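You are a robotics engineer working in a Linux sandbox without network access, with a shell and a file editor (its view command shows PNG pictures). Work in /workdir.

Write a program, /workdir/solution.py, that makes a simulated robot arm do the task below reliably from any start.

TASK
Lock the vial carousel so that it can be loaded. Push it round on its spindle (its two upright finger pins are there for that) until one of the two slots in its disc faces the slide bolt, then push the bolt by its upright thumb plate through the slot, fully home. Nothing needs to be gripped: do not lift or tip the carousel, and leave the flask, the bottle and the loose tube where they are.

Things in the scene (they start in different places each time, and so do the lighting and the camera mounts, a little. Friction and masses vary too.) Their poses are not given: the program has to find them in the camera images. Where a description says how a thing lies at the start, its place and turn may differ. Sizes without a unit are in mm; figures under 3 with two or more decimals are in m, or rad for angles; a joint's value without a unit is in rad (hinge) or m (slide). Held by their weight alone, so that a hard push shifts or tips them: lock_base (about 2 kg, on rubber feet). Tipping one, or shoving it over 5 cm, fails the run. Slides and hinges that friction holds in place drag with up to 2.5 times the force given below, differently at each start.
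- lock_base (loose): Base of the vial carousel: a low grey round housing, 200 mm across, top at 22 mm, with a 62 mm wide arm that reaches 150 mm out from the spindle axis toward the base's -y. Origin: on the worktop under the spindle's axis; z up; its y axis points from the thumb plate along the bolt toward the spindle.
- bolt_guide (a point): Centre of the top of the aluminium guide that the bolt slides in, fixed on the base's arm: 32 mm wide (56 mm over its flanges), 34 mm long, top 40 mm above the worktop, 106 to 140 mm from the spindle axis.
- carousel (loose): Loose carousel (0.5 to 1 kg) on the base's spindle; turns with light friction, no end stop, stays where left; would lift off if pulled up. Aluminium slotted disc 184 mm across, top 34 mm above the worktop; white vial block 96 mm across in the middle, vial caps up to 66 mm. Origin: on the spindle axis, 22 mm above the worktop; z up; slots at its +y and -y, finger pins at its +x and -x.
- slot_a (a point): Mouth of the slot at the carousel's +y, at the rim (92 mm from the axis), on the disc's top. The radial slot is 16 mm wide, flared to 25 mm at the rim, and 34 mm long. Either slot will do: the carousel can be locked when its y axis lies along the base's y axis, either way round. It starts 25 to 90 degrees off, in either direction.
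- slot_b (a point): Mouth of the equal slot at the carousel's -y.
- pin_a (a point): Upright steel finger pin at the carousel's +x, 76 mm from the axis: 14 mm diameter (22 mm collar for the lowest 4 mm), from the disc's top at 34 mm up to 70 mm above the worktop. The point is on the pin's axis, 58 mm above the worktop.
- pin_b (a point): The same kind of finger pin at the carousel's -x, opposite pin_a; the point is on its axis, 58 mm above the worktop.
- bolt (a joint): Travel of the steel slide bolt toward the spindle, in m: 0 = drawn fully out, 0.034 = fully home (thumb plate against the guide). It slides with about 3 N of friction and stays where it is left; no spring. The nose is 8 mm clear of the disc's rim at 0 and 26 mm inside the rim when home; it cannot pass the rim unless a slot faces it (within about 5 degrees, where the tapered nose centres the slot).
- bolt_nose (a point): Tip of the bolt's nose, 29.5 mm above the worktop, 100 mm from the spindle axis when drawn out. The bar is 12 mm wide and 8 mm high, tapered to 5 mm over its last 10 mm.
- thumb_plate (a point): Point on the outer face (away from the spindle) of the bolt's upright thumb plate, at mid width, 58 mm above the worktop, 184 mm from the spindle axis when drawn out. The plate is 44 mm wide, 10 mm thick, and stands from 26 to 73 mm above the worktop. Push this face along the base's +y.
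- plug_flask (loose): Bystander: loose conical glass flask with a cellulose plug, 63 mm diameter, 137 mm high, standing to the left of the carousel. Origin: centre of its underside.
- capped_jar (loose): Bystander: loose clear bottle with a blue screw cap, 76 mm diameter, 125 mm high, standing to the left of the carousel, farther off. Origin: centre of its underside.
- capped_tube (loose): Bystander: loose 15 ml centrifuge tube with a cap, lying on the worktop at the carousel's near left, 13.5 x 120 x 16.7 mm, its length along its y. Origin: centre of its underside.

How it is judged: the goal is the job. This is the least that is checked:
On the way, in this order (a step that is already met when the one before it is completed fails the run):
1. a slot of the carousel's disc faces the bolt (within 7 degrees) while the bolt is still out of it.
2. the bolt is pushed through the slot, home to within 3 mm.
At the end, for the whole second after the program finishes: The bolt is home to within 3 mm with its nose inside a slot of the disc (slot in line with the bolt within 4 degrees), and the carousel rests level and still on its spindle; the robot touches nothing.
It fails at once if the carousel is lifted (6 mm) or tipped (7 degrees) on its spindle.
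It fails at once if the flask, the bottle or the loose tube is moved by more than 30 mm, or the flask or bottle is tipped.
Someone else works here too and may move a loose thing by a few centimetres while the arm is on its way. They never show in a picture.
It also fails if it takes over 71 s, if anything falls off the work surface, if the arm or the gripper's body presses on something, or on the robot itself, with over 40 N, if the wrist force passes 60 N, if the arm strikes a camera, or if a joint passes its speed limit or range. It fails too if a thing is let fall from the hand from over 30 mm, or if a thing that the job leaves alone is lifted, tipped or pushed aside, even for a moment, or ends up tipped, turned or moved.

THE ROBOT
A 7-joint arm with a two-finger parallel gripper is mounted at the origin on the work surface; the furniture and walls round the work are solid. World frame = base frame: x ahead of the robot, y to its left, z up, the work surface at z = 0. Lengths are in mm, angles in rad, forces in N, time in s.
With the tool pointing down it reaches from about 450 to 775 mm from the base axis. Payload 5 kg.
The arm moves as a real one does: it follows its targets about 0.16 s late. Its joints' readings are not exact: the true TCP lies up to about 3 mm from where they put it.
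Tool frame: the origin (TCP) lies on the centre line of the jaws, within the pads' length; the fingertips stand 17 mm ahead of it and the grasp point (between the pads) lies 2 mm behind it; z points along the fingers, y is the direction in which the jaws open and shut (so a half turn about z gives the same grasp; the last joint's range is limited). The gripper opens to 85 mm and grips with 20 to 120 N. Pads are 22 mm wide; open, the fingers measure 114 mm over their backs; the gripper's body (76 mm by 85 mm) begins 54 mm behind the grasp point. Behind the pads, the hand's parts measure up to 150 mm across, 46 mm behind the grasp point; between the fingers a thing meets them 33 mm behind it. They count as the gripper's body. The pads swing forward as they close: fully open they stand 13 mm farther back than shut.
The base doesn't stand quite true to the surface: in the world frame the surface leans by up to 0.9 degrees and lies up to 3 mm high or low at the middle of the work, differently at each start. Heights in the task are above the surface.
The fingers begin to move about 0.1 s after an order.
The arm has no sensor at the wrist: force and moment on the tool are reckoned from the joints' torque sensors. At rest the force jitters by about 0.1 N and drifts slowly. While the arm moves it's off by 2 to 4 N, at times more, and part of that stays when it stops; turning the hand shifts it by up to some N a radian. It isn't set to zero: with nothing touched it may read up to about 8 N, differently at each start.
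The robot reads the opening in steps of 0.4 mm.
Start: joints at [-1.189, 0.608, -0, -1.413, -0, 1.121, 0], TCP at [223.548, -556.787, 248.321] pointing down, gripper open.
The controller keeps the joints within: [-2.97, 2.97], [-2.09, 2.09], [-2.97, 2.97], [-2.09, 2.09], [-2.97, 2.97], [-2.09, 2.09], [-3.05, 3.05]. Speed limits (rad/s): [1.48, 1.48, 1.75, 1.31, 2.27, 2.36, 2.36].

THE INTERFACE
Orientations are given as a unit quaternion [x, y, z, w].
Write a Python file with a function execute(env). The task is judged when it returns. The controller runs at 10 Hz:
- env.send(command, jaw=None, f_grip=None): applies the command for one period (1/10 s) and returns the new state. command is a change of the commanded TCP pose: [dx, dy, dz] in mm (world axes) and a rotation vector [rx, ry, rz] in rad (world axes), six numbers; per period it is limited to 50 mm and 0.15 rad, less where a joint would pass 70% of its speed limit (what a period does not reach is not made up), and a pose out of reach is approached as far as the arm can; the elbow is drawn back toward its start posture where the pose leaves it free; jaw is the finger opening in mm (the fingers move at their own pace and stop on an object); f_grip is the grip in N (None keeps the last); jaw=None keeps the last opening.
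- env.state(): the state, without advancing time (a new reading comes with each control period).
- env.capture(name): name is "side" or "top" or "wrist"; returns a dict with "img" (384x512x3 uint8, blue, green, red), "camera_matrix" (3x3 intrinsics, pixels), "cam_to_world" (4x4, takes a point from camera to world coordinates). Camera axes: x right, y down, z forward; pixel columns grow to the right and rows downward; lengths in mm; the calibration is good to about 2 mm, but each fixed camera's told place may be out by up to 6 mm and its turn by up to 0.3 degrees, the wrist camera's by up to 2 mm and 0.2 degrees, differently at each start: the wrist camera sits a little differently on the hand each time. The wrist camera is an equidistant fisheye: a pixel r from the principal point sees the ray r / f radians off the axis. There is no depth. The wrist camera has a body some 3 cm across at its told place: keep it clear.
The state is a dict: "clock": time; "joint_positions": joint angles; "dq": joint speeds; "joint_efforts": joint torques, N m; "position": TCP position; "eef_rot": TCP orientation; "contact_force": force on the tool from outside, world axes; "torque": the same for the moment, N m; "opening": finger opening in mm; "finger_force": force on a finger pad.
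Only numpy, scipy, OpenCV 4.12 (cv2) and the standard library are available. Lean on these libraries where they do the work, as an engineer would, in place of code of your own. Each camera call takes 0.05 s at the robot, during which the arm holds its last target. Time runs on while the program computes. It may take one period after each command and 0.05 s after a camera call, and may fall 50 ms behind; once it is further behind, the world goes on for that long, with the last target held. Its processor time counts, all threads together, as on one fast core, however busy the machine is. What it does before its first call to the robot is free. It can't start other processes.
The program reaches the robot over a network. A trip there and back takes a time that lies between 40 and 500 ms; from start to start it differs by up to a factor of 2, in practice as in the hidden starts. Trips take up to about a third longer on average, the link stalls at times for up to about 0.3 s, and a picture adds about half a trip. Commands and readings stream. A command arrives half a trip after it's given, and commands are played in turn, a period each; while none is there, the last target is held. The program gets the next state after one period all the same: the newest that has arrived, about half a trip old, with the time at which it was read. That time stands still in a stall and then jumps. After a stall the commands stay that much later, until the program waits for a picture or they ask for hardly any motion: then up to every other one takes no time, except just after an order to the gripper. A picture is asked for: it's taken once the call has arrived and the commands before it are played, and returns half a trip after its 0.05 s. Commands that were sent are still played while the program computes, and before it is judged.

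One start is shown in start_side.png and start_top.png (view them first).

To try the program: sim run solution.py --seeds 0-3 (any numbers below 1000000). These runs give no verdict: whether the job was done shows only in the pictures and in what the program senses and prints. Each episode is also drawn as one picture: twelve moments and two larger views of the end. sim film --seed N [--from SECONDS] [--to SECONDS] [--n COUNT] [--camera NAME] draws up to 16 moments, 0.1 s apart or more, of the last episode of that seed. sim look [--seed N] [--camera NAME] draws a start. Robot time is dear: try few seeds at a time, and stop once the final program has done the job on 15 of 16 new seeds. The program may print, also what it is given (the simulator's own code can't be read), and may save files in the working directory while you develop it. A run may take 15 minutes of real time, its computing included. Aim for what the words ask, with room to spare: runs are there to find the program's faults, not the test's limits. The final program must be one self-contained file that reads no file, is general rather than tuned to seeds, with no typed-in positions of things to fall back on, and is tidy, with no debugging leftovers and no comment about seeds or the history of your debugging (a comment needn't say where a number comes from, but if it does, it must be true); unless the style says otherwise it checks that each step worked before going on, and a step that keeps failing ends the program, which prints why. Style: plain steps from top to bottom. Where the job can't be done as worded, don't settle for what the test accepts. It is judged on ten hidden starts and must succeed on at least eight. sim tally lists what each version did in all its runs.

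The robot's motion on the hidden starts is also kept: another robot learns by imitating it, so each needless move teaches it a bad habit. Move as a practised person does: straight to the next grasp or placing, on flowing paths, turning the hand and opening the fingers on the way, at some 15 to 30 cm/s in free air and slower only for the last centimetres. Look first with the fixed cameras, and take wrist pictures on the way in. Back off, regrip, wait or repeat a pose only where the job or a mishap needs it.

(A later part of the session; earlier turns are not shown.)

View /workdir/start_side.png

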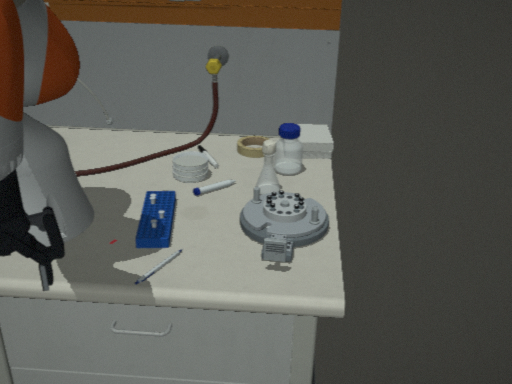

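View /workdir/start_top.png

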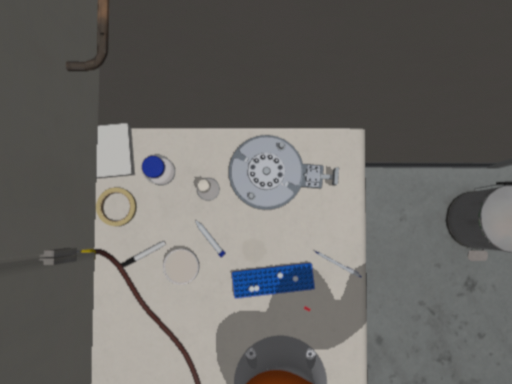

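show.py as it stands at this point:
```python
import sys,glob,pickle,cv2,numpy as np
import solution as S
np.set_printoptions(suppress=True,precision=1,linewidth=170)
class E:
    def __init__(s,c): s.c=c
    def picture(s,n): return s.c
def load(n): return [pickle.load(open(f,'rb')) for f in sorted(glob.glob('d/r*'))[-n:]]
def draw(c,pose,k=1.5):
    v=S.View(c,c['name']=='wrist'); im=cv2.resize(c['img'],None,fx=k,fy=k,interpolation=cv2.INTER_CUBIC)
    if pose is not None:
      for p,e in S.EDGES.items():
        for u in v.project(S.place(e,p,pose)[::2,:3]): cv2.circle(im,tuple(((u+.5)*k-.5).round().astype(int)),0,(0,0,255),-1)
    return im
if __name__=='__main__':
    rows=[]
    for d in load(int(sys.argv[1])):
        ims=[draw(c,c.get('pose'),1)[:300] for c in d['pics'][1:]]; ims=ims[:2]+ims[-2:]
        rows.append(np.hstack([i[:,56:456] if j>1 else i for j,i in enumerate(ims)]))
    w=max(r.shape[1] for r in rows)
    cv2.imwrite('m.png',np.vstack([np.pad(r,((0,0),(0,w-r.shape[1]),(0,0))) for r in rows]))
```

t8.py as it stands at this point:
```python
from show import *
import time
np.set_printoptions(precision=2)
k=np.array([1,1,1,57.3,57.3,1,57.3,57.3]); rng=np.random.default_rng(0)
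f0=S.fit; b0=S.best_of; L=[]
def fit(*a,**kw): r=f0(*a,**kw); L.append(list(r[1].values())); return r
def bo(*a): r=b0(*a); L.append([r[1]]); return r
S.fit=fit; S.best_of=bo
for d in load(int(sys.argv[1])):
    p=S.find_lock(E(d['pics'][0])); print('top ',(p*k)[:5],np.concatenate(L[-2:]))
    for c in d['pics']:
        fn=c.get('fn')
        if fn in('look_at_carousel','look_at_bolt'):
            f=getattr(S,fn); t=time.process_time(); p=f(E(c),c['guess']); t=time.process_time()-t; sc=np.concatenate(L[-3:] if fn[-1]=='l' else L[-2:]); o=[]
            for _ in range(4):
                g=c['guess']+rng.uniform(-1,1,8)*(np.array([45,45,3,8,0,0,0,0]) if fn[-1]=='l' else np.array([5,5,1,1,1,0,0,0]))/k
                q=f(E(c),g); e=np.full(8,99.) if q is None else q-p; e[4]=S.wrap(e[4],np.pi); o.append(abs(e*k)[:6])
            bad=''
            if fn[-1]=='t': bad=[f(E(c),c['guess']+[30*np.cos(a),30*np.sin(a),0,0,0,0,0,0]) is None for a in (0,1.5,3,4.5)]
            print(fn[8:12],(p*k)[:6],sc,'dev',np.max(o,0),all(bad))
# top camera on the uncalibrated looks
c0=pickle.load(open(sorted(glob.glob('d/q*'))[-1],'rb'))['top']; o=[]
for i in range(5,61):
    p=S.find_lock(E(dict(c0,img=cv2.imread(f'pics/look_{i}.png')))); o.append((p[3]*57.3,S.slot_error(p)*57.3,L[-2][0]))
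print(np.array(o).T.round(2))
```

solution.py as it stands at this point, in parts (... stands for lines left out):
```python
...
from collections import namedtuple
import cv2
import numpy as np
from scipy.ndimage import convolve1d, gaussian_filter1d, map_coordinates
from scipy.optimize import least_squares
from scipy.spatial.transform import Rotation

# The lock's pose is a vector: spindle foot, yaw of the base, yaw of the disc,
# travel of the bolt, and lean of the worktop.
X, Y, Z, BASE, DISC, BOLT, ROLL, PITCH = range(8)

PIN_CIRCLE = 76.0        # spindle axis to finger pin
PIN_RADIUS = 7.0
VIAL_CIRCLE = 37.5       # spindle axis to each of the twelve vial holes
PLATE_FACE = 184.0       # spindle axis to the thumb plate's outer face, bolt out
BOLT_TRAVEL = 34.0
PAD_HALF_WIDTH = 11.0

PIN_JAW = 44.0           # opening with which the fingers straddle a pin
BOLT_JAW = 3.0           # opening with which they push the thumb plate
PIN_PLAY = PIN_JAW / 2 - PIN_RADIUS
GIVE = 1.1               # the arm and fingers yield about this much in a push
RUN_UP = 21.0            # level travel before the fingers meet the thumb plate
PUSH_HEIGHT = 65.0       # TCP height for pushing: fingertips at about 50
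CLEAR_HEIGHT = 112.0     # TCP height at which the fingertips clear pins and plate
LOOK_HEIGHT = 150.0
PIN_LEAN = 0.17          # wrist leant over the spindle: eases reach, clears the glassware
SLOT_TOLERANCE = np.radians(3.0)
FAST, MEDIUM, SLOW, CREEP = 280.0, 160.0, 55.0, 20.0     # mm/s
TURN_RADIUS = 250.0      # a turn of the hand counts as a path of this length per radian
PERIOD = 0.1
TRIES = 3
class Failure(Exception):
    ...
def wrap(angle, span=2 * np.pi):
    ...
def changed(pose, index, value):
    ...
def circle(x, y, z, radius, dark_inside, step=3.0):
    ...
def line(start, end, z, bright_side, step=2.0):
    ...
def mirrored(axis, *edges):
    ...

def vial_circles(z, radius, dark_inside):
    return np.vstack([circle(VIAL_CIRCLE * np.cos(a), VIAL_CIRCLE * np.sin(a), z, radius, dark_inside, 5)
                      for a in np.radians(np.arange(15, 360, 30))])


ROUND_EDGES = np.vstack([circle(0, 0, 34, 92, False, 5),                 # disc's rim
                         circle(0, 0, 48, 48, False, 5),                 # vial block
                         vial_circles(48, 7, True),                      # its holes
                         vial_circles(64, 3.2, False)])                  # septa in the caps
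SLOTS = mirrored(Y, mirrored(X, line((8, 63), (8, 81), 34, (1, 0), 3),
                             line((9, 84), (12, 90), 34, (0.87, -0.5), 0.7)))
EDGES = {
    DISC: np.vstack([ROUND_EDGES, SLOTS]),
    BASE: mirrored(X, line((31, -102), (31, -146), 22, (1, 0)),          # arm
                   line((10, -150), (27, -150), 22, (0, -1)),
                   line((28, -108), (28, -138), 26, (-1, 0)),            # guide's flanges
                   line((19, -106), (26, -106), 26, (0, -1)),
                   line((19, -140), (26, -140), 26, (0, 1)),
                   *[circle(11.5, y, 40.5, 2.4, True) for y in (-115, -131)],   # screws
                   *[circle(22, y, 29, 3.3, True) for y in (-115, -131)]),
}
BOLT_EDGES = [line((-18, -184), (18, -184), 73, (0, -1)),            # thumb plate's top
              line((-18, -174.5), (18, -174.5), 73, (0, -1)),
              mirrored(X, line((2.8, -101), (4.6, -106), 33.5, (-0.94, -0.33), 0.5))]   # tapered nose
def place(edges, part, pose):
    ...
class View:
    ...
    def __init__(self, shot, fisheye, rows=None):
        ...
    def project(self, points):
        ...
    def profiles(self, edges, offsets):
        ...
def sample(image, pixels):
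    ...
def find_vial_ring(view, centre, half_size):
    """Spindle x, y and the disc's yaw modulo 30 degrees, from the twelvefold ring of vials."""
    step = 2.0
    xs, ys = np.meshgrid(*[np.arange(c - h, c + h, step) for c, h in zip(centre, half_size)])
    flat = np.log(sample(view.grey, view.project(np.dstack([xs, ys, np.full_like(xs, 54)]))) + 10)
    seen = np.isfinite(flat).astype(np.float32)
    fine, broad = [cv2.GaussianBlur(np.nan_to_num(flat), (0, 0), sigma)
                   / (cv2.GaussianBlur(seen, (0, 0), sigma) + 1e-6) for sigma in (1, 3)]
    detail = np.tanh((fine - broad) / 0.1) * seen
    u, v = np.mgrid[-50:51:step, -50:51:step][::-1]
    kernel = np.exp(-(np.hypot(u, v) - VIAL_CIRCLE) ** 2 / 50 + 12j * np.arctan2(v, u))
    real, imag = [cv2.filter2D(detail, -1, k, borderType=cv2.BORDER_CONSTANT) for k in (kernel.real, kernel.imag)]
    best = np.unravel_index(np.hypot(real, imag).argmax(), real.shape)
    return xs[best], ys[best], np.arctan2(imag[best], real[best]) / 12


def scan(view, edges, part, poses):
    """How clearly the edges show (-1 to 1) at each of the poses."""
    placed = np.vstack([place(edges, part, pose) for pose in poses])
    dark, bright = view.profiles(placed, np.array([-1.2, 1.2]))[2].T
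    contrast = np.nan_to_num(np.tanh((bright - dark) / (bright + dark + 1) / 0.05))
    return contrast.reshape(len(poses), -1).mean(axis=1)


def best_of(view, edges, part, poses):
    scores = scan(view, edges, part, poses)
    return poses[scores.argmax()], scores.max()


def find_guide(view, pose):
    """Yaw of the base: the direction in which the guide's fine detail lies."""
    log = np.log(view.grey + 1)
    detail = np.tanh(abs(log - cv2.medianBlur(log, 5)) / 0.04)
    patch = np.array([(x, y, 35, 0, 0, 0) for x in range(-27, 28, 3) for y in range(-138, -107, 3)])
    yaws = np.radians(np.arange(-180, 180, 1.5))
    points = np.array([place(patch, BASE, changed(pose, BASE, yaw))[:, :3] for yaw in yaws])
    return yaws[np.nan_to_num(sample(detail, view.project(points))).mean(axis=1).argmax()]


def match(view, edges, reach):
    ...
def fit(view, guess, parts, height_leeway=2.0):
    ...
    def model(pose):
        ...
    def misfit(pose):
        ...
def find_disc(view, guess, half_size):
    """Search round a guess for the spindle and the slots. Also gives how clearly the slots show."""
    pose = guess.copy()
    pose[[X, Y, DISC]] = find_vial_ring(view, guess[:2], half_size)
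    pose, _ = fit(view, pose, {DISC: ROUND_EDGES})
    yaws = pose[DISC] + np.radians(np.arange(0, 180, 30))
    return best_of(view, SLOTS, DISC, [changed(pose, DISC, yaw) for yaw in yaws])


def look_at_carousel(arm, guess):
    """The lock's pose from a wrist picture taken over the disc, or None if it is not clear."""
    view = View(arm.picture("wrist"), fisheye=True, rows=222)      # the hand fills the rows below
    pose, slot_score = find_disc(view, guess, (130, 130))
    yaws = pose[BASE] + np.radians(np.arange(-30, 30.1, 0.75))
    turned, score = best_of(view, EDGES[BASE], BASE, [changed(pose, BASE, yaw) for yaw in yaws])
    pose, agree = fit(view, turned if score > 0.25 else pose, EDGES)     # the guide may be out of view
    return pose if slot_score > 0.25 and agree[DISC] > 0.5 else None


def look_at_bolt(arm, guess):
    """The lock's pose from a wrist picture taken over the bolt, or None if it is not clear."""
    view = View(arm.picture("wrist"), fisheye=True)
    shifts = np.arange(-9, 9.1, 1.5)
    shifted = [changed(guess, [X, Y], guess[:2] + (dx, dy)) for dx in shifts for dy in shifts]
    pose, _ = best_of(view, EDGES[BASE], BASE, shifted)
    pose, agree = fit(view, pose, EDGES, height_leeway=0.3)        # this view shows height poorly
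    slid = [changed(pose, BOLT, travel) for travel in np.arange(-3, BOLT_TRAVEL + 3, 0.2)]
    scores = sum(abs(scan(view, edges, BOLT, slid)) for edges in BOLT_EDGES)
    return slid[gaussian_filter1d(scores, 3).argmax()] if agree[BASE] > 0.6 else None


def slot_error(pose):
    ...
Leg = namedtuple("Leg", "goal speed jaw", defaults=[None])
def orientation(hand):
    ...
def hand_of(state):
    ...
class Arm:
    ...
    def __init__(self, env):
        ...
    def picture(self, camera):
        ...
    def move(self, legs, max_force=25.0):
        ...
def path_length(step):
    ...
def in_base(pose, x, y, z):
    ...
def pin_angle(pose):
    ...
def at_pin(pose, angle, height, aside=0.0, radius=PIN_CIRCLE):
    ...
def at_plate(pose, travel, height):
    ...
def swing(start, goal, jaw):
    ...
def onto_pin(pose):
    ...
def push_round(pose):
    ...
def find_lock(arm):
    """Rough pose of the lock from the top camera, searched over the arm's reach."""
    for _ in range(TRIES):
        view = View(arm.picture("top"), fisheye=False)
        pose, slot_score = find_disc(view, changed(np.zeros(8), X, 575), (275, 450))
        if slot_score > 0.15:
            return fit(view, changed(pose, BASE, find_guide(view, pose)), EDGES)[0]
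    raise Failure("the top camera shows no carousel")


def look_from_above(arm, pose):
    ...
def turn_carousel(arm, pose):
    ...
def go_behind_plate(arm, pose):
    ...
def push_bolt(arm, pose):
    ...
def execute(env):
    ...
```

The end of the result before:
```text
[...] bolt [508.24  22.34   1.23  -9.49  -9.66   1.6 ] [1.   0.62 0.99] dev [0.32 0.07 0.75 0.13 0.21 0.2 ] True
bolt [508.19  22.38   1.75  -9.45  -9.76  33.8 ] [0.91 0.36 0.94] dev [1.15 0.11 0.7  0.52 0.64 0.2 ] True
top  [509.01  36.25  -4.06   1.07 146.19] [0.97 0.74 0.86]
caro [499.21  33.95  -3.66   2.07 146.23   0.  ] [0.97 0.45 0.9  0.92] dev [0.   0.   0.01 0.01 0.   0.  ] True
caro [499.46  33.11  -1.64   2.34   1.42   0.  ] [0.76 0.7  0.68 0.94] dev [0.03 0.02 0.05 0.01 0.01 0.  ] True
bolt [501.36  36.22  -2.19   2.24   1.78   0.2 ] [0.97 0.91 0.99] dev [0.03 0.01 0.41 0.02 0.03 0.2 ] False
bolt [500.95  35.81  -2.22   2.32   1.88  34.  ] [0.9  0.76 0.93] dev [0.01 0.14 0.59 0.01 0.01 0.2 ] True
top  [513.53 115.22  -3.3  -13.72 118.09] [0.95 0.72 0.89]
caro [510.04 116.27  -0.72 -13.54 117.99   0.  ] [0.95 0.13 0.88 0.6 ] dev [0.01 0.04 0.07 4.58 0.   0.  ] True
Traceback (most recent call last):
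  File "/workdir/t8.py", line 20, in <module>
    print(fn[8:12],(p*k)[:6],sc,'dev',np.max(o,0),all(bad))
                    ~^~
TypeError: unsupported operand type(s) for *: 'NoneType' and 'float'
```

```bash
cd /workdir; cat > t9.py <<'E'
from show import *
from scipy.optimize import least_squares
np.set_printoptions(precision=2)
V=[]
for d in load(13):
    for c in d['pics']:
        if c.get('fn')=='look_at_carousel':
            if c['pose'] is None: bad=c
            else: V.append((S.View(c,True,222),c['pose'],c))
def ringof(R,z,r,dark,n=8):
    a=np.arange(n)*2*np.pi/n; out=np.c_[np.cos(a),np.sin(a),0*a]
    return np.vstack([np.c_[[R*np.cos(b),R*np.sin(b),z]+r*out,out*(1 if dark else -1)] for b in np.radians(np.arange(15,360,30))])
def scaled(e,f,z): e=e.copy(); e[:,:2]*=f; e[:,2]=z; return e
def model(m):
    R,zb,zc,rs,rh,rb,rr=m
    return [scaled(S.circle(0,0,34,92,False,5),rr/92,34),scaled(S.circle(0,0,0,48,False,5),rb/48,zb),ringof(R,zb,rh,True),ringof(R,zc,rs,False),S.SLOTS]
m=np.array([37.5,48,64,3.2,7,48,92]); P=np.array([p for v,p,c in V]); idx=[0,1,2,3,4,6,7]
for it in range(4):
    pl=lambda m,p:np.vstack([S.place(np.vstack(model(m)),S.DISC,p),S.place(S.EDGES[S.BASE],S.BASE,p)])
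    M=[S.match(v,pl(m,p),2) for (v,_,c),p in zip(V,P)]
    def one(m,p,v,mm): px,n,ok,_=mm; return ((v.project(pl(m,p)[ok,:3])-px[ok])*n[ok]).sum(1)
    A=[];b=[]
    for (v,_,c),p,mm in zip(V,P,M):
        r=one(m,p,v,mm); w=1/np.hypot(1,r/.4)
        Jm=np.array([(one(m+1e-3*e,p,v,mm)-r)/1e-3 for e in np.eye(7)]).T*w[:,None]
        Jp=np.array([(one(m,p+1e-5*np.eye(8)[i],v,mm)-r)/1e-5 for i in idx]).T*w[:,None]
        Pi=np.linalg.pinv(Jp); A.append((Jm,Pi,Jp,r*w))
    dm=np.linalg.lstsq(np.vstack([Jm-Jp@(Pi@Jm) for Jm,Pi,Jp,r in A]),-np.concatenate([r-Jp@(Pi@r) for Jm,Pi,Jp,r in A]),rcond=None)[0]
    for p,(Jm,Pi,Jp,r) in zip(P,A): p[idx]-=Pi@(r+Jm@dm)
    m+=dm; print(m,np.std(np.concatenate([a[3] for a in A])))
print(P[:,2])
v=S.View(bad,True,222); p,s=S.find_disc(v,bad['guess'],(130,130)); print(p,s)
cv2.imwrite('m.png',draw(bad,p,3)[:800])
E
python3 t9.py
```

View /workdir/m.png

```text
[37.07 50.58 65.43  3.02  6.85 47.54 91.92] 0.27558133632850623
[36.82 51.97 66.35  2.96  6.78 47.27 91.88] 0.25170046947582647
[36.7  52.6  66.84  2.95  6.76 47.16 91.86] 0.24127472914085965
[36.64 52.91 67.11  2.94  6.75 47.11 91.86] 0.2381729968945393
[-0.67 -0.18 -0.18 -3.23 -3.04 -3.27 -3.22 -2.72 -2.43 -2.06 -4.44 -4.47 -3.95 -3.62 -3.24 -2.91  0.32  0.57 -3.56 -3.   -0.52 -0.64 -3.44 -3.04 -3.13 -2.55 -5.59 -5.25]
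[509.84 114.78   1.24  -0.24   2.88   0.     0.    -0.  ] 0.10192436
```

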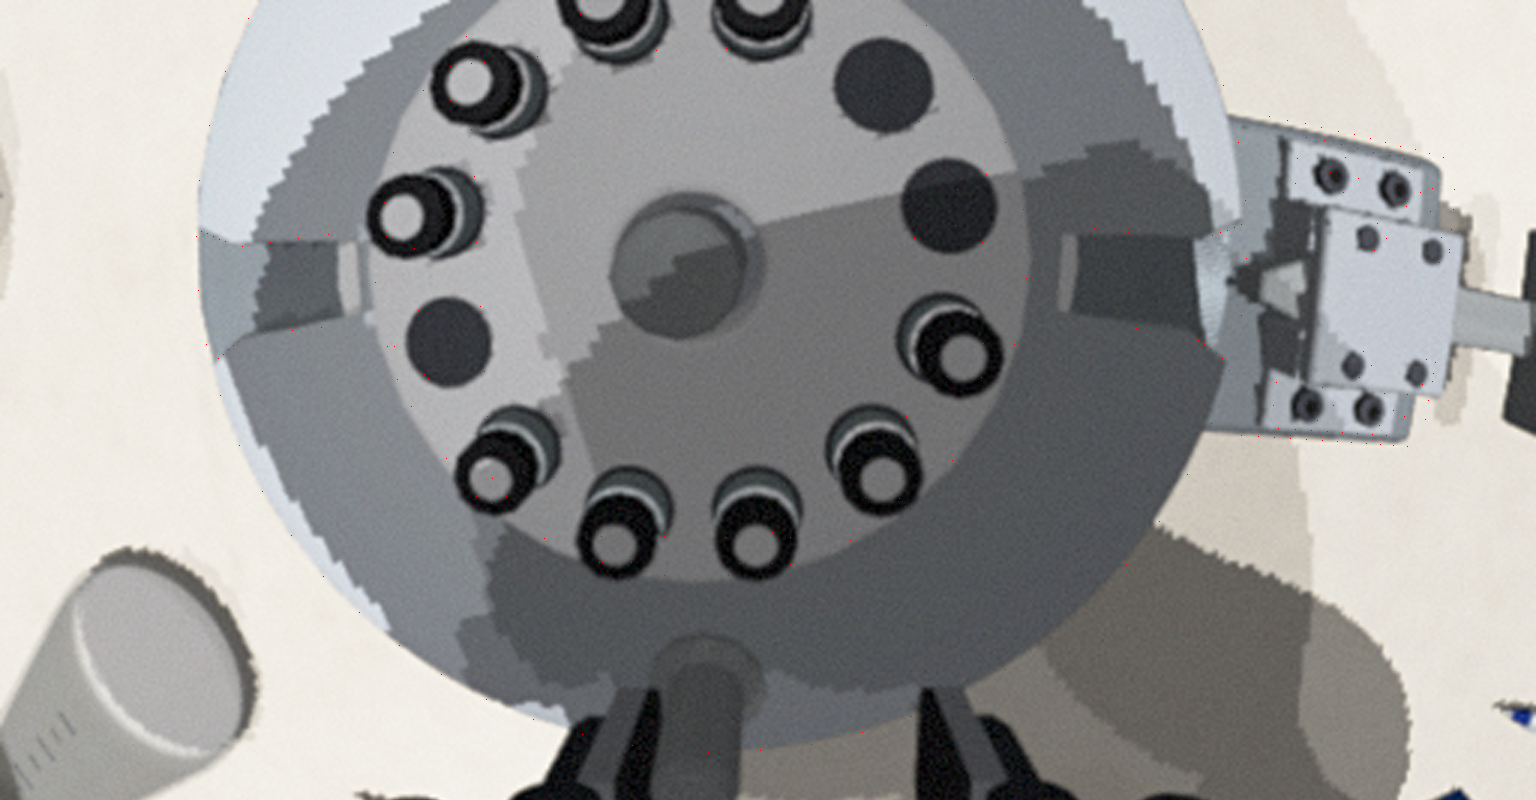

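```bash
cd /workdir; python3 - <<'E'
s=open('solution.py').read()
def rep(a,b):
    global s
    assert s.count(a)==1,a
    s=s.replace(a,b)
rep('VIAL_CIRCLE = 37.5','VIAL_CIRCLE = 36.7')
rep('circle(0, 0, 48, 48, False, 5),    ','circle(0, 0, 52.5, 47.2, False, 5),')
rep('vial_circles(48, 7, True),    ','vial_circles(52.5, 6.8, True),')
rep('vial_circles(64, 3.2, False)])','vial_circles(66.7, 3, False)])')
rep('np.full_like(xs, 54)','np.full_like(xs, 58)')
rep('''def scan(view, edges, part, poses):
    """How clearly the edges show (-1 to 1) at each of the poses."""''','''def scan(view, edges, part, poses, reach=1.2):
    """How clearly the edges show (-1 to 1), within `reach` pixels, at each of the poses."""''')
rep('np.array([-1.2, 1.2])','np.array([-reach, reach])')
rep('''def best_of(view, edges, part, poses):
    scores = scan(view, edges, part, poses)''','''def best_of(view, edges, part, poses):
    scores = scan(view, edges, part, poses, reach=2.0 if view.fisheye else 1.2)''')
rep('agree[BASE] > 0.6','agree[BASE] > 0.75')
open('solution.py','w').write(s)
E
sed -i 's/bad=\[f(E(c),c\[.guess.\]+\[30\*np.cos(a),30\*np.sin(a),0,0,0,0,0,0\]) is None for a in (0,1.5,3,4.5)\]/bad=[(lambda q:q is None or abs(q-p)[:2].max()<2)(f(E(c),c["guess"]+[r*np.cos(a),r*np.sin(a),0,0,0,0,0,0])) for a in (0,1.5,3,4.5) for r in (20,30)]/' t8.py;  OMP_NUM_THREADS=1 python3 t8.py 13
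```

```text
top  [532.18 -43.77  -2.62 -20.11  99.92] [0.87 0.81 0.85]
caro [526.44 -41.18  -0.82 -21.    99.97  -0.  ] [0.97 0.02 0.9  0.  ] dev [ 0.    0.01  0.01 10.    0.    0.  ] True
caro [525.5  -42.95  -0.03 -19.45 157.1    0.  ] [0.96 0.84 0.72 0.94] dev [0. 0. 0. 0. 0. 0.] True
caro [525.07 -43.36  -0.03 -19.34 160.03   0.  ] [0.95 0.9  0.75 0.93] dev [0.01 0.   0.   0.   0.   0.  ] True
bolt [528.06 -42.33   0.16 -19.48 160.48   2.4 ] [0.91 0.91 0.92] dev [0.02 0.05 0.81 0.01 0.07 0.2 ] True
bolt [527.71 -42.74  -0.25 -19.39 160.59  33.  ] [1.   0.94 1.  ] dev [0.08 0.07 0.78 0.03 0.04 0.2 ] True
top  [521.88 118.13  -4.52   6.38  85.27] [0.93 0.79 0.9 ]
caro [522.16 111.68  -3.36   7.03  85.22  -0.  ] [0.97 0.84 0.89 0.99] dev [0.01 0.01 0.01 0.   0.   0.  ] True
caro [521.69 112.57  -2.86   7.59   7.89  -0.  ] [0.87 0.89 0.72 0.95] dev [0.   0.01 0.01 0.01 0.   0.  ] True
bolt [522.44 111.99  -2.18   7.35   6.86   1.4 ] [1.   0.89 0.99] dev [0.25 0.03 0.73 0.11 0.13 0.2 ] True
bolt [521.97 111.79  -2.57   7.56   7.21  33.  ] [0.99 0.89 0.98] dev [0.12 0.07 0.72 0.06 0.1  0.2 ] True
top  [536.89  93.85  -1.89 -17.75  14.72] [0.9  0.83 0.74]
caro [529.    92.87  -3.39 -17.53  14.72   0.  ] [0.96 0.87 0.91 0.98] dev [0. 0. 0. 0. 0. 0.] True
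caro [528.68  92.94  -3.15 -17.3  -10.24   0.56] [0.98 0.83 0.93 0.95] dev [0.01 0.   0.01 0.   0.   0.  ] True
caro [528.51  94.21  -2.58 -17.39 164.72   0.37] [0.97 0.8  0.77 0.88] dev [0.01 0.01 0.02 0.01 0.   0.  ] True
bolt [531.96  92.27  -2.21 -17.87 163.83   1.4 ] [0.87 0.62 0.99] dev [0.59 0.17 0.85 0.28 0.49 0.2 ] True
bolt [531.19  92.67  -2.67 -17.47 164.34  32.8 ] [0.97 0.74 0.98] dev [0.97 0.34 0.86 0.47 0.47 0.4 ] True
top  [526.89  32.88  -4.32 -18.5   29.91] [0.87 0.74 0.88]
caro [530.49  32.67  -2.38 -17.82  30.04  -0.  ] [0.98 0.83 0.88 0.97] dev [0.   0.   0.01 0.   0.   0.  ] True
caro [530.32  33.    -1.87 -17.6  162.83  -0.  ] [0.76 0.45 0.74 0.84] dev [0.01 0.   0.01 0.01 0.   0.  ] True
bolt [530.98  33.63  -1.03 -17.69 162.21   2.2 ] [0.98 0.49 1.  ] dev [0.87 0.27 0.92 0.41 0.49 0.2 ] True
bolt [531.22  33.79  -1.25 -17.77 162.01  33.4 ] [0.89 0.51 0.94] dev [0.72 0.23 0.54 0.32 0.47 0.2 ] True
top  [523.34 -14.2   -3.51  -3.63  42.61] [0.92 0.76 0.91]
caro [522.66  -7.03  -4.75  -3.48  42.44   0.  ] [0.86 0.7  0.88 0.98] dev [0. 0. 0. 0. 0. 0.] True
caro [522.04  -6.87  -4.24  -3.37  -3.25   0.  ] [0.48 0.61 0.7  0.86] dev [0.01 0.01 0.01 0.01 0.   0.  ] True
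bolt [524.01  -6.23  -3.86  -3.81  -4.23   1.8 ] [1.   0.65 1.  ] dev [0.37 0.03 0.55 0.16 0.33 0.2 ] True
bolt [523.64  -6.2   -4.09  -3.67  -4.12  33.2 ] [0.89 0.52 0.91] dev [0.21 0.14 0.8  0.1  0.45 0.2 ] True
top  [515.71 138.34  -4.44 -12.32  18.92] [0.96 0.71 0.89]
caro [515.93 139.02  -4.11 -12.1   18.96   0.  ] [0.96 0.88 0.9  0.95] dev [0.01 0.   0.01 0.   0.   0.  ] True
caro [515.63 139.03  -3.43 -12.08 -11.31   0.  ] [0.97 0.75 0.72 0.87] dev [0.06 0.26 0.22 4.25 0.01 0.  ] True
bolt [516.96 141.46  -2.8  -12.29 -11.96   0.  ] [1.   0.64 1.  ] dev [0.77 0.15 0.81 0.36 0.34 0.2 ] True
bolt [515.84 142.69  -3.49 -11.78 -11.08  33.2 ] [0.91 0.42 0.94] dev [0.88 0.19 0.69 0.38 0.47 0.4 ] True
top  [536.89  93.85  -1.89 -17.75  14.72] [0.9  0.83 0.74]
caro [529.04  92.86  -3.29 -17.55  14.74  -0.  ] [0.97 0.91 0.9  1.  ] dev [0.01 0.   0.01 0.   0.   0.  ] True
caro [528.96  93.9   -2.79 -17.63 164.28   0.  ] [0.97 0.68 0.78 0.87] dev [0.   0.01 0.   0.01 0.   0.  ] True
bolt [531.8   92.36  -2.22 -17.79 163.54   1.4 ] [0.9  0.54 0.99] dev [0.87 0.25 0.15 0.42 0.69 0.  ] True
bolt [530.43  93.1   -2.72 -17.19 164.42  33.6 ] [0.91 0.64 0.88] dev [0.81 0.38 0.36 0.33 0.67 0.6 ] True
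top  [509.62  17.67  -2.25 -10.06  58.66] [0.87 0.72 0.86]
caro [507.25  21.85   0.23  -9.43  58.53   0.  ] [0.99 0.88 0.9  0.99] dev [0.   0.   0.01 0.   0.   0.  ] True
caro [506.5   21.38   0.74  -9.3   -8.81  -0.  ] [0.9  0.69 0.75 0.9 ] dev [0.01 0.   0.   0.01 0.   0.  ] True
bolt [508.24  22.34   1.23  -9.49  -9.66   1.6 ] [1.   0.62 0.99] dev [0.32 0.07 0.75 0.13 0.21 0.2 ] True
bolt [508.47  22.51   1.9   -9.58  -9.99  33.6 ] [0.91 0.53 0.92] dev [1.52 0.28 0.73 0.69 0.66 0.4 ] True
top  [508.8   36.26  -3.67   0.97 146.2 ] [0.97 0.75 0.85]
caro [499.24  33.94  -3.7    2.03 146.23   0.  ] [0.99 0.46 0.9  0.92] dev [0.   0.   0.01 0.01 0.   0.  ] True
caro [499.63  32.6   -2.85   2.27   1.35   0.  ] [0.97 0.94 0.71 0.94] dev [0.   0.01 0.   0.   0.   0.  ] True
bolt [501.36  36.22  -2.19   2.24   1.78   0.2 ] [0.99 0.91 0.99] dev [0.03 0.01 0.41 0.02 0.03 0.2 ] True
bolt [500.98  35.74  -2.32   2.31   1.9   34.2 ] [0.9 0.9 0.9] dev [0.01 0.12 0.54 0.   0.02 0.  ] True
top  [513.38 115.16  -2.95 -13.69 118.1 ] [0.95 0.71 0.88]
caro [510.09 116.23  -0.6  -13.57 117.98  -0.  ] [0.96 0.1  0.89 0.6 ] dev [0.01 0.04 0.05 4.4  0.   0.  ] True
caro [510.1  115.21   0.02 -13.87 -14.88   0.  ] [0.29 0.81 0.69 0.94] dev [0.01 0.01 0.04 0.01 0.01 0.  ] True
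caro [510.17 114.95  -0.71 -13.79 -14.32   0.  ] [0.57 0.07 0.92 0.37] dev [0.   0.01 0.01 7.24 0.   0.  ] True
bolt [510.13 116.85  -0.75 -13.7  -14.09   2.2 ] [0.99 0.92 1.  ] dev [0.01 0.01 0.71 0.01 0.   0.2 ] True
bolt [510.1  116.3   -1.08 -13.77 -14.16  33.8 ] [0.9  0.92 0.94] dev [0.06 0.11 0.46 0.02 0.03 0.2 ] True
top  [539.54  74.9   -2.83   1.82  75.9 ] [0.96 0.72 0.9 ]
caro [537.99  78.41  -3.51   2.4   75.88   0.  ] [0.99 0.88 0.91 0.96] dev [0.   0.   0.01 0.   0.   0.  ] True
caro [537.23  78.63  -2.85   2.52   2.3    0.  ] [0.98 0.57 0.73 0.84] dev [0.01 0.02 0.03 0.01 0.   0.  ] True
bolt [539.25  78.44  -2.52   2.26   1.7    1.  ] [1.   0.63 0.94] dev [0.46 0.04 0.64 0.21 0.16 0.2 ] True
bolt [538.63  78.44  -3.15   2.37   1.97  33.4 ] [0.92 0.61 0.91] dev [0.8  0.24 0.52 0.39 0.78 0.4 ] True
top  [491.58 -55.21  -4.41 -16.34 118.34] [0.94 0.79 0.9 ]
caro [490.05 -54.54  -3.26 -15.87 118.32   0.  ] [0.75 0.19 0.9  1.  ] dev [0.   0.01 0.02 7.42 0.01 0.  ] True
caro [489.48 -55.98  -2.34 -16.36 161.93   0.  ] [0.98 0.77 0.68 0.91] dev [0.01 0.01 0.01 0.   0.   0.  ] True
bolt [489.96 -55.93  -2.02 -16.1  162.57   1.2 ] [0.99 0.9  1.  ] dev [0.03 0.02 0.72 0.01 0.02 0.2 ] True
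bolt [489.64 -56.75  -2.51 -16.12 162.52  33.6 ] [0.91 0.9  0.91] dev [0.06 0.1  0.52 0.01 0.03 0.  ] True
top  [518.65 -34.67  -3.1  -19.61  22.77] [0.97 0.83 0.82]
caro [524.41 -33.39  -5.67 -19.33  22.76  -0.  ] [0.97 0.88 0.91 0.95] dev [0. 0. 0. 0. 0. 0.] True
caro [524.13 -32.13  -4.99 -19.58 162.34   0.  ] [0.95 0.61 0.74 0.82] dev [0.01 0.01 0.   0.01 0.   0.  ] True
bolt [526.66 -33.69  -4.31 -19.33 162.02   3.6 ] [0.99 0.49 0.99] dev [0.49 0.14 0.87 0.23 0.37 0.2 ] True
bolt [527.19 -32.64  -0.85 -19.43 161.84  33.8 ] [0.69 0.5  0.88] dev [1.98 0.93 0.63 0.99 1.4  0.6 ] True
[[-21.56   6.39 -17.32  -4.25 -18.02 -12.65 -12.45 -13.96   1.94  -1.74 -16.23 -22.96 -18.34 -13.12   4.18 -19.88 -12.12 -10.53 -19.26 -19.24  -5.57 -20.65  -3.89
  -20.21  -7.36 -12.58  -1.1  -13.7  -19.52 -14.11  -5.66  -9.3  -12.36 -14.18  -1.43   5.16 -10.35  -2.78  -3.89 -11.55 -21.33   1.26  -5.24   3.67   5.86   1.88
   -3.25 -16.77  -2.82  -5.78   5.14 -16.45 -20.91   3.74  -5.76 -14.52]
 [-59.7   78.87  32.74  46.4   48.7   31.36  68.66 -48.21  74.5  -33.69 -44.75  44.16  40.75  26.01 -61.52  70.42 -43.06 -74.71 -79.01 -83.87 -26.62  40.3  -45.75
   54.19  37.05 -52.01  47.71  51.59 -31.14  74.94  39.75  49.7  -67.26 -83.84 -37.74 -36.8  -40.5   34.27 -89.74  54.87  69.46 -75.91 -50.51  59.86  70.38 -76.81
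  -53.51 -43.45 -83.41 -25.22 -82.2  -59.27  27.56 -64.26  42.74 -30.98]
 [  0.87   0.93   0.89   0.93   0.86   0.93   0.83   0.95   0.91   0.94   0.94   0.97   0.87   0.92   0.85   0.94   0.9    0.9    0.8    0.89   0.95   0.9    0.86
    0.97   0.93   0.9    0.9    0.89   0.97   0.92   0.86   0.85   0.75   0.92   0.95   0.88   0.88   0.87   0.9    0.93   0.96   0.85   0.91   0.94   0.97   0.93
    0.97   0.97   0.87   0.92   0.92   0.96   0.96   0.89   0.93   0.98]]
```

```bash
cd /workdir; cat > t10.py <<'E'
from show import *
np.set_printoptions(precision=2)
k=np.array([1,1,1,57.3,57.3,1,57.3,57.3]); rng=np.random.default_rng(0)
D=load(13)
for d in D:
  for c in d['pics']:
    if c.get('fn')!='look_at_carousel': continue
    v=S.View(c,True,222); p,s=S.find_disc(v,c['guess'],(130,130))
    sc=S.scan(v,S.SLOTS,S.DISC,[S.changed(p,4,p[4]+a) for a in np.radians(np.arange(0,180,30))],2)
    q=S.look_at_carousel(E(c),c['guess'])
    print(sc,((p-q)*k)[[0,1,2,4]],S.scan(v,S.EDGES[3],3,[S.changed(p,3,q[3]+a) for a in np.radians(np.arange(-1,1.1,.25))],2))
    if c['pose'] is None: cv2.imwrite('m.png',np.vstack([(lambda im,pp:[cv2.circle(im,tuple(((u+.5)*3-.5).round().astype(int)),2,(0,0,255),-1) for u in v.project(S.place(S.EDGES[4],4,pp)[:,:3])][-1])(draw(c,None,3)[:700],pp) for pp in (p,q)]))
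E
python3 t10.py
```

View /workdir/m.png

```text
[ 0.97  0.23  0.04  0.34 -0.03  0.1 ] [ 0.   -0.18  0.22  0.02] [0. 0. 0. 0. 0. 0. 0. 0. 0.]
[ 0.96 -0.01  0.    0.01 -0.01 -0.01] [-0.05 -0.   -0.02 -0.02] [0.17 0.45 0.65 0.75 0.85 0.82 0.67 0.47 0.22]
[ 0.95 -0.    0.    0.01  0.01  0.  ] [ 0.07 -0.01  0.06 -0.07] [0.24 0.53 0.7  0.82 0.91 0.86 0.69 0.46 0.24]
[ 0.97  0.05 -0.01  0.28  0.01  0.05] [0.16 0.08 0.06 0.03] [0.35 0.54 0.71 0.85 0.86 0.82 0.69 0.52 0.34]
[ 0.87 -0.01 -0.    0.02 -0.04  0.02] [-0.12  0.16 -0.03  0.03] [0.04 0.3  0.65 0.77 0.88 0.88 0.66 0.33 0.07]
[0.96 0.07 0.03 0.09 0.05 0.04] [ 0.    0.   -0.09  0.03] [0.35 0.56 0.77 0.89 0.9  0.88 0.74 0.52 0.37]
[0.98 0.04 0.05 0.25 0.03 0.03] [ 0.04  0.28 -0.38 -0.01] [0.19 0.43 0.64 0.81 0.84 0.79 0.62 0.47 0.25]
[ 0.97  0.03 -0.03  0.01 -0.02 -0.  ] [-0.02  0.17 -0.06 -0.06] [-0.09  0.2   0.51  0.65  0.79  0.75  0.51  0.2  -0.02]
[0.98 0.04 0.06 0.24 0.02 0.04] [ 0.17  0.2  -0.05  0.02] [0.45 0.59 0.72 0.84 0.82 0.8  0.74 0.61 0.42]
[ 0.76 -0.02  0.02  0.01  0.    0.  ] [ 0.06  0.19  0.17 -0.02] [-0.18  0.07  0.33  0.45  0.59  0.55  0.38  0.11 -0.12]
[0.86 0.03 0.07 0.23 0.02 0.04] [-0.26 -0.12 -0.   -0.  ] [0.43 0.61 0.65 0.69 0.72 0.73 0.69 0.65 0.55]
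[ 0.48  0.02 -0.    0.02 -0.02 -0.02] [-0.06  0.09  0.09 -0.06] [-0.12  0.17  0.43  0.54  0.62  0.58  0.37  0.11 -0.11]
[ 0.96  0.05 -0.06  0.32  0.11  0.07] [-0.01 -0.12 -0.07  0.02] [0.34 0.54 0.71 0.87 0.89 0.88 0.71 0.52 0.34]
[ 0.97 -0.04  0.01  0.   -0.02 -0.  ] [-0.02  0.02  0.05  0.04] [-0.12  0.19  0.51  0.63  0.75  0.71  0.47  0.18 -0.06]
[0.97 0.06 0.04 0.11 0.05 0.06] [-0.05  0.06 -0.22  0.03] [0.38 0.55 0.78 0.9  0.91 0.89 0.77 0.52 0.33]
[ 0.97 -0.05  0.   -0.03 -0.01 -0.02] [-0.03  0.12  0.08 -0.08] [-0.05  0.24  0.46  0.6   0.7   0.65  0.44  0.16 -0.06]
[0.99 0.04 0.03 0.27 0.04 0.05] [ 0.13  0.09 -0.13  0.03] [0.36 0.51 0.76 0.9  0.93 0.91 0.73 0.54 0.38]
[ 0.9  -0.04 -0.01  0.03  0.   -0.02] [0.   0.06 0.09 0.03] [-0.07  0.21  0.49  0.62  0.7   0.68  0.45  0.14 -0.09]
[0.99 0.05 0.03 0.27 0.04 0.14] [ 0.04  0.15 -0.1  -0.02] [0.17 0.24 0.44 0.47 0.47 0.45 0.28 0.16 0.09]
[ 0.97  0.01 -0.    0.02  0.02 -0.03] [ 0.02 -0.16  0.04  0.04] [0.16 0.4  0.73 0.91 0.97 0.96 0.78 0.43 0.19]
[0.96 0.07 0.06 0.28 0.03 0.06] [-0.09 -0.06 -0.01 -0.1 ] [0.05 0.07 0.06 0.1  0.1  0.08 0.08 0.06 0.02]
[ 0.29 -0.07  0.06  0.01 -0.   -0.02] [-0.12 -0.44  0.2   0.02] [0.12 0.33 0.61 0.75 0.87 0.92 0.64 0.38 0.09]
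[ 0.57 -0.   -0.02  0.26  0.23  0.05] [ 0.02 -0.14  0.11  0.01] [0.04 0.05 0.06 0.07 0.06 0.06 0.05 0.04 0.  ]
[ 0.99  0.06 -0.16  0.3  -0.09  0.16] [ 0.03  0.14 -0.03  0.03] [0.33 0.52 0.7  0.85 0.88 0.86 0.71 0.52 0.34]
[ 0.98 -0.14  0.01  0.03 -0.03  0.01] [-0.08  0.18 -0.12 -0.04] [-0.1   0.14  0.43  0.54  0.59  0.64  0.42  0.18 -0.04]
[0.75 0.04 0.   0.22 0.21 0.07] [0.13 0.02 0.15 0.03] [ 0.07  0.09  0.17  0.2   0.2   0.19  0.15  0.04 -0.01]
[ 0.98  0.02 -0.    0.01  0.   -0.01] [-0.03 -0.19  0.02  0.03] [0.1  0.31 0.61 0.77 0.85 0.84 0.66 0.33 0.1 ]
[0.97 0.05 0.04 0.35 0.08 0.05] [-0.2   0.18 -0.28 -0.01] [0.24 0.5  0.76 0.85 0.88 0.86 0.63 0.43 0.3 ]
[0.95 0.01 0.   0.01 0.01 0.04] [-0.1   0.15 -0.    0.05] [-0.05  0.11  0.46  0.62  0.65  0.62  0.25  0.02 -0.17]
```

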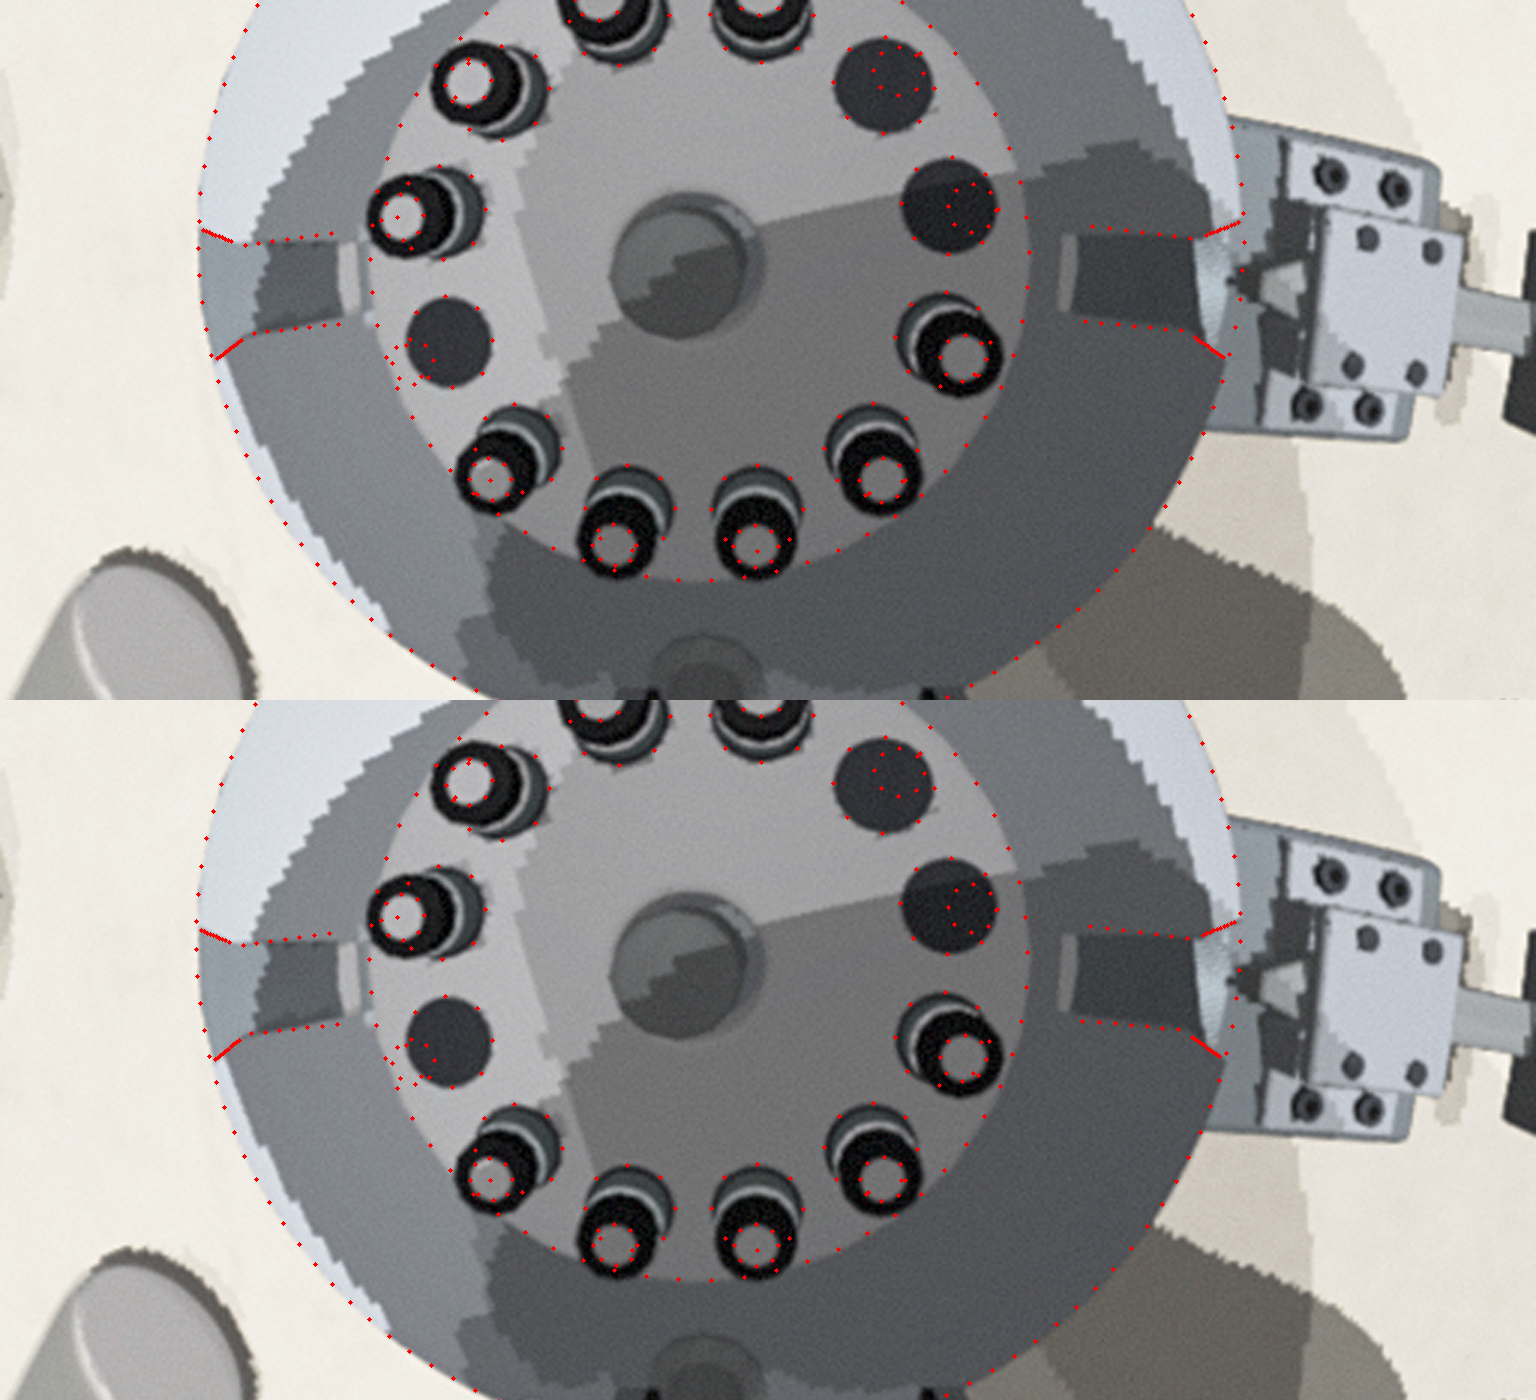

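```bash
cd /workdir; python3 - <<'E'
s=open('solution.py').read()
def rep(a,b):
    global s
    assert s.count(a)==1,a
    s=s.replace(a,b)
i=s.index('def scan('); j=s.index('def find_guide')
s=s[:i]+'''def contrasts(view, edges, part, poses, reach):
    """Step in brightness (-1 to 1) within `reach` pixels of each edge point, a row for each pose."""
    placed = np.vstack([place(edges, part, pose) for pose in poses])
    dark, bright = view.profiles(placed, np.array([-reach, reach]))[2].T
    return np.nan_to_num(np.tanh((bright - dark) / (bright + dark + 1) / 0.05)).reshape(len(poses), -1)


def best_base(view, poses):
    """The pose at which the base's arm and guide show best, and how clearly."""
    scores = contrasts(view, EDGES[BASE], BASE, poses, 2).mean(axis=1)
    return poses[scores.argmax()], scores.max()


'''+s[j:]
rep('''    yaws = pose[DISC] + np.radians(np.arange(0, 180, 30))
    return best_of(view, SLOTS, DISC, [changed(pose, DISC, yaw) for yaw in yaws])
''','''    poses = [changed(pose, DISC, pose[DISC] + turn) for turn in np.radians(np.arange(0, 180, 30))]
    steps = contrasts(view, SLOTS, DISC, poses, 2 if view.fisheye else 1.2)
    scores = np.maximum(steps, -0.7 * steps).mean(axis=1)          # a shadow may reverse the step
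    return poses[scores.argmax()], scores.max()
''')
rep('30.1, 0.75','30.1, 0.4')
rep('best_of(view, EDGES[BASE], BASE, [changed','best_base(view, [changed')
rep('best_of(view, EDGES[BASE], BASE, shifted)','best_base(view, shifted)')
rep('abs(scan(view, edges, BOLT, slid))','abs(contrasts(view, edges, BOLT, slid, 1.2).mean(axis=1))')
rep('slot_score > 0.25','slot_score > 0.4')
rep('slot_score > 0.15','slot_score > 0.4')
open('solution.py','w').write(s)
E
cat > t8.py <<'E'
from show import *
import time
np.set_printoptions(precision=2)
k=np.array([1,1,1,57.3,57.3,1,57.3,57.3]); rng=np.random.default_rng(0)
c0_=S.contrasts; L=[]
def con(v,e,*a):
    r=c0_(v,e,*a)
    if e is S.SLOTS: L.append(np.sort(np.maximum(r,-.7*r).mean(1))[-2:])
    return r
S.contrasts=con
for d in load(int(sys.argv[1])):
    for c in d['pics']:
        fn=c.get('fn')
        if fn=='look_at_carousel':
            f=getattr(S,fn); t=time.process_time(); p=f(E(c),c['guess']); t=time.process_time()-t; sc=L[-1]; o=[]
            for _ in range(4):
                g=c['guess']+rng.uniform(-1,1,8)*np.array([45,45,3,8,0,0,0,0])/k
                q=f(E(c),g); e=np.full(8,99.) if q is None else q-p; e[4]=S.wrap(e[4],np.pi); o.append(abs(e*k)[:5])
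            print(fn[8:12],(p*k)[:5],sc,'dev',np.max(o,0),'%.2f'%t)
c0=pickle.load(open(sorted(glob.glob('d/q*'))[-1],'rb'))['top']; o=[]
for i in range(5,61):
    p=S.find_lock(E(dict(c0,img=cv2.imread(f'pics/look_{i}.png')))); o.append((S.slot_error(p)*57.3,L[-1][1],L[-1][1]-L[-1][0]))
print(np.array(o).T.round(2))
E
OMP_NUM_THREADS=1 python3 t8.py 13
```

```text
caro [526.44 -41.18  -0.82 -21.    99.97] [0.35 0.98] dev [ 0.    0.01  0.01 10.    0.  ] 0.09
caro [525.5  -42.95  -0.03 -19.45 157.1 ] [0.08 0.96] dev [0. 0. 0. 0. 0.] 0.06
caro [525.07 -43.36  -0.03 -19.34 160.03] [0.09 0.95] dev [0.01 0.   0.   0.   0.  ] 0.07
caro [522.16 111.68  -3.36   7.03  85.22] [0.3  0.97] dev [0.   0.01 0.01 0.   0.  ] 0.07
caro [521.69 112.57  -2.86   7.59   7.89] [0.05 0.87] dev [0. 0. 0. 0. 0.] 0.09
caro [529.    92.87  -3.39 -17.53  14.72] [0.34 0.97] dev [0.   0.01 0.   0.   0.  ] 0.09
caro [528.68  92.94  -3.15 -17.3  -10.24] [0.28 0.98] dev [0.01 0.   0.01 0.   0.  ] 0.09
caro [528.51  94.21  -2.58 -17.39 164.72] [0.08 0.97] dev [0.02 0.04 0.03 0.01 0.  ] 0.08
caro [530.49  32.67  -2.38 -17.82  30.04] [0.26 0.98] dev [0.01 0.   0.01 0.   0.  ] 0.09
caro [530.32  33.01  -1.86 -17.6  162.83] [0.13 0.89] dev [0.   0.01 0.01 0.   0.  ] 0.08
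caro [522.66  -7.03  -4.75  -3.48  42.44] [0.23 0.95] dev [0. 0. 0. 0. 0.] 0.07
caro [522.04  -6.87  -4.24  -3.37  -3.25] [0.11 0.81] dev [0.01 0.   0.01 0.01 0.  ] 0.08
caro [515.93 139.02  -4.11 -12.1   18.96] [0.32 0.98] dev [0.01 0.   0.01 0.   0.  ] 0.07
caro [515.63 139.03  -3.43 -12.08 -11.31] [0.07 0.97] dev [0. 0. 0. 0. 0.] 0.07
caro [529.04  92.86  -3.29 -17.55  14.74] [0.34 0.98] dev [0.01 0.   0.01 0.   0.  ] 0.07
caro [528.96  93.9   -2.79 -17.63 164.28] [0.1  0.97] dev [0.01 0.01 0.   0.01 0.  ] 0.08
caro [507.25  21.85   0.24  -9.43  58.54] [0.31 0.99] dev [0.   0.   0.01 0.   0.  ] 0.09
caro [506.5   21.38   0.74  -9.3   -8.81] [0.09 0.9 ] dev [0.   0.01 0.01 0.   0.  ] 0.07
caro [499.24  33.94  -3.69   2.02 146.23] [0.3  0.99] dev [0. 0. 0. 0. 0.] 0.10
caro [499.62  32.6   -2.85   2.27   1.35] [0.06 0.97] dev [0.01 0.   0.   0.   0.  ] 0.08
caro [510.09 116.23  -0.6  -13.57 117.98] [0.31 0.97] dev [0.   0.03 0.04 2.17 0.  ] 0.08
caro [510.11 115.21   0.02 -13.87 -14.88] [0.12 0.81] dev [0.06 0.03 0.15 0.02 0.05] 0.08
caro [510.17 114.95  -0.71 -13.79 -14.32] [0.41 0.61] dev [0.   0.01 0.01 3.79 0.  ] 0.08
caro [537.99  78.41  -3.51   2.4   75.88] [0.31 0.99] dev [0.   0.   0.01 0.   0.  ] 0.06
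caro [537.23  78.63  -2.85   2.53   2.3 ] [0.17 0.98] dev [0.02 0.03 0.02 0.01 0.  ] 0.08
caro [490.05 -54.54  -3.26 -15.87 118.32] [0.24 0.86] dev [0.   0.02 0.02 7.37 0.01] 0.09
caro [489.48 -55.98  -2.34 -16.35 161.93] [0.07 0.98] dev [0. 0. 0. 0. 0.] 0.06
caro [524.41 -33.39  -5.67 -19.33  22.75] [0.39 0.98] dev [0. 0. 0. 0. 0.] 0.10
caro [524.13 -32.13  -4.99 -19.58 162.34] [0.11 0.95] dev [0. 0. 0. 0. 0.] 0.09
[[-59.7   78.87  32.74  46.4   48.7   31.36  68.66 -48.21  74.5  -33.69 -44.75  44.16  40.75  26.01 -61.52  70.42 -43.06 -74.71 -79.01 -83.87 -26.62  40.3  -45.75
   54.19  37.05 -52.01  47.71  51.59 -31.14  74.94  39.75  49.7  -67.26 -83.84 -37.74 -36.8  -40.5   34.27 -89.74  54.87  69.46 -75.91 -50.51  59.86  70.38 -76.81
  -53.51 -43.45 -83.41 -25.22 -82.2  -59.27  27.56 -64.26  42.74 -30.98]
 [  0.88   0.93   0.89   0.93   0.86   0.93   0.83   0.95   0.91   0.94   0.94   0.97   0.87   0.92   0.91   0.94   0.9    0.9    0.86   0.9    0.96   0.9    0.86
    0.97   0.93   0.9    0.9    0.89   0.97   0.94   0.86   0.85   0.76   0.92   0.95   0.88   0.88   0.87   0.9    0.93   0.96   0.88   0.91   0.94   0.97   0.93
    0.97   0.97   0.89   0.92   0.92   0.96   0.96   0.9    0.93   0.98]
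 [  0.17   0.22   0.3    0.15   0.15   0.26   0.25   0.26   0.19   0.15   0.16   0.31   0.24   0.21   0.31   0.34   0.13   0.3    0.13   0.18   0.45   0.3    0.17
    0.18   0.32   0.29   0.2    0.29   0.2    0.25   0.37   0.21   0.12   0.15   0.2    0.12   0.13   0.1    0.21   0.28   0.15   0.25   0.25   0.13   0.47   0.22
    0.3    0.26   0.31   0.15   0.21   0.3    0.45   0.2    0.26   0.19]]
```

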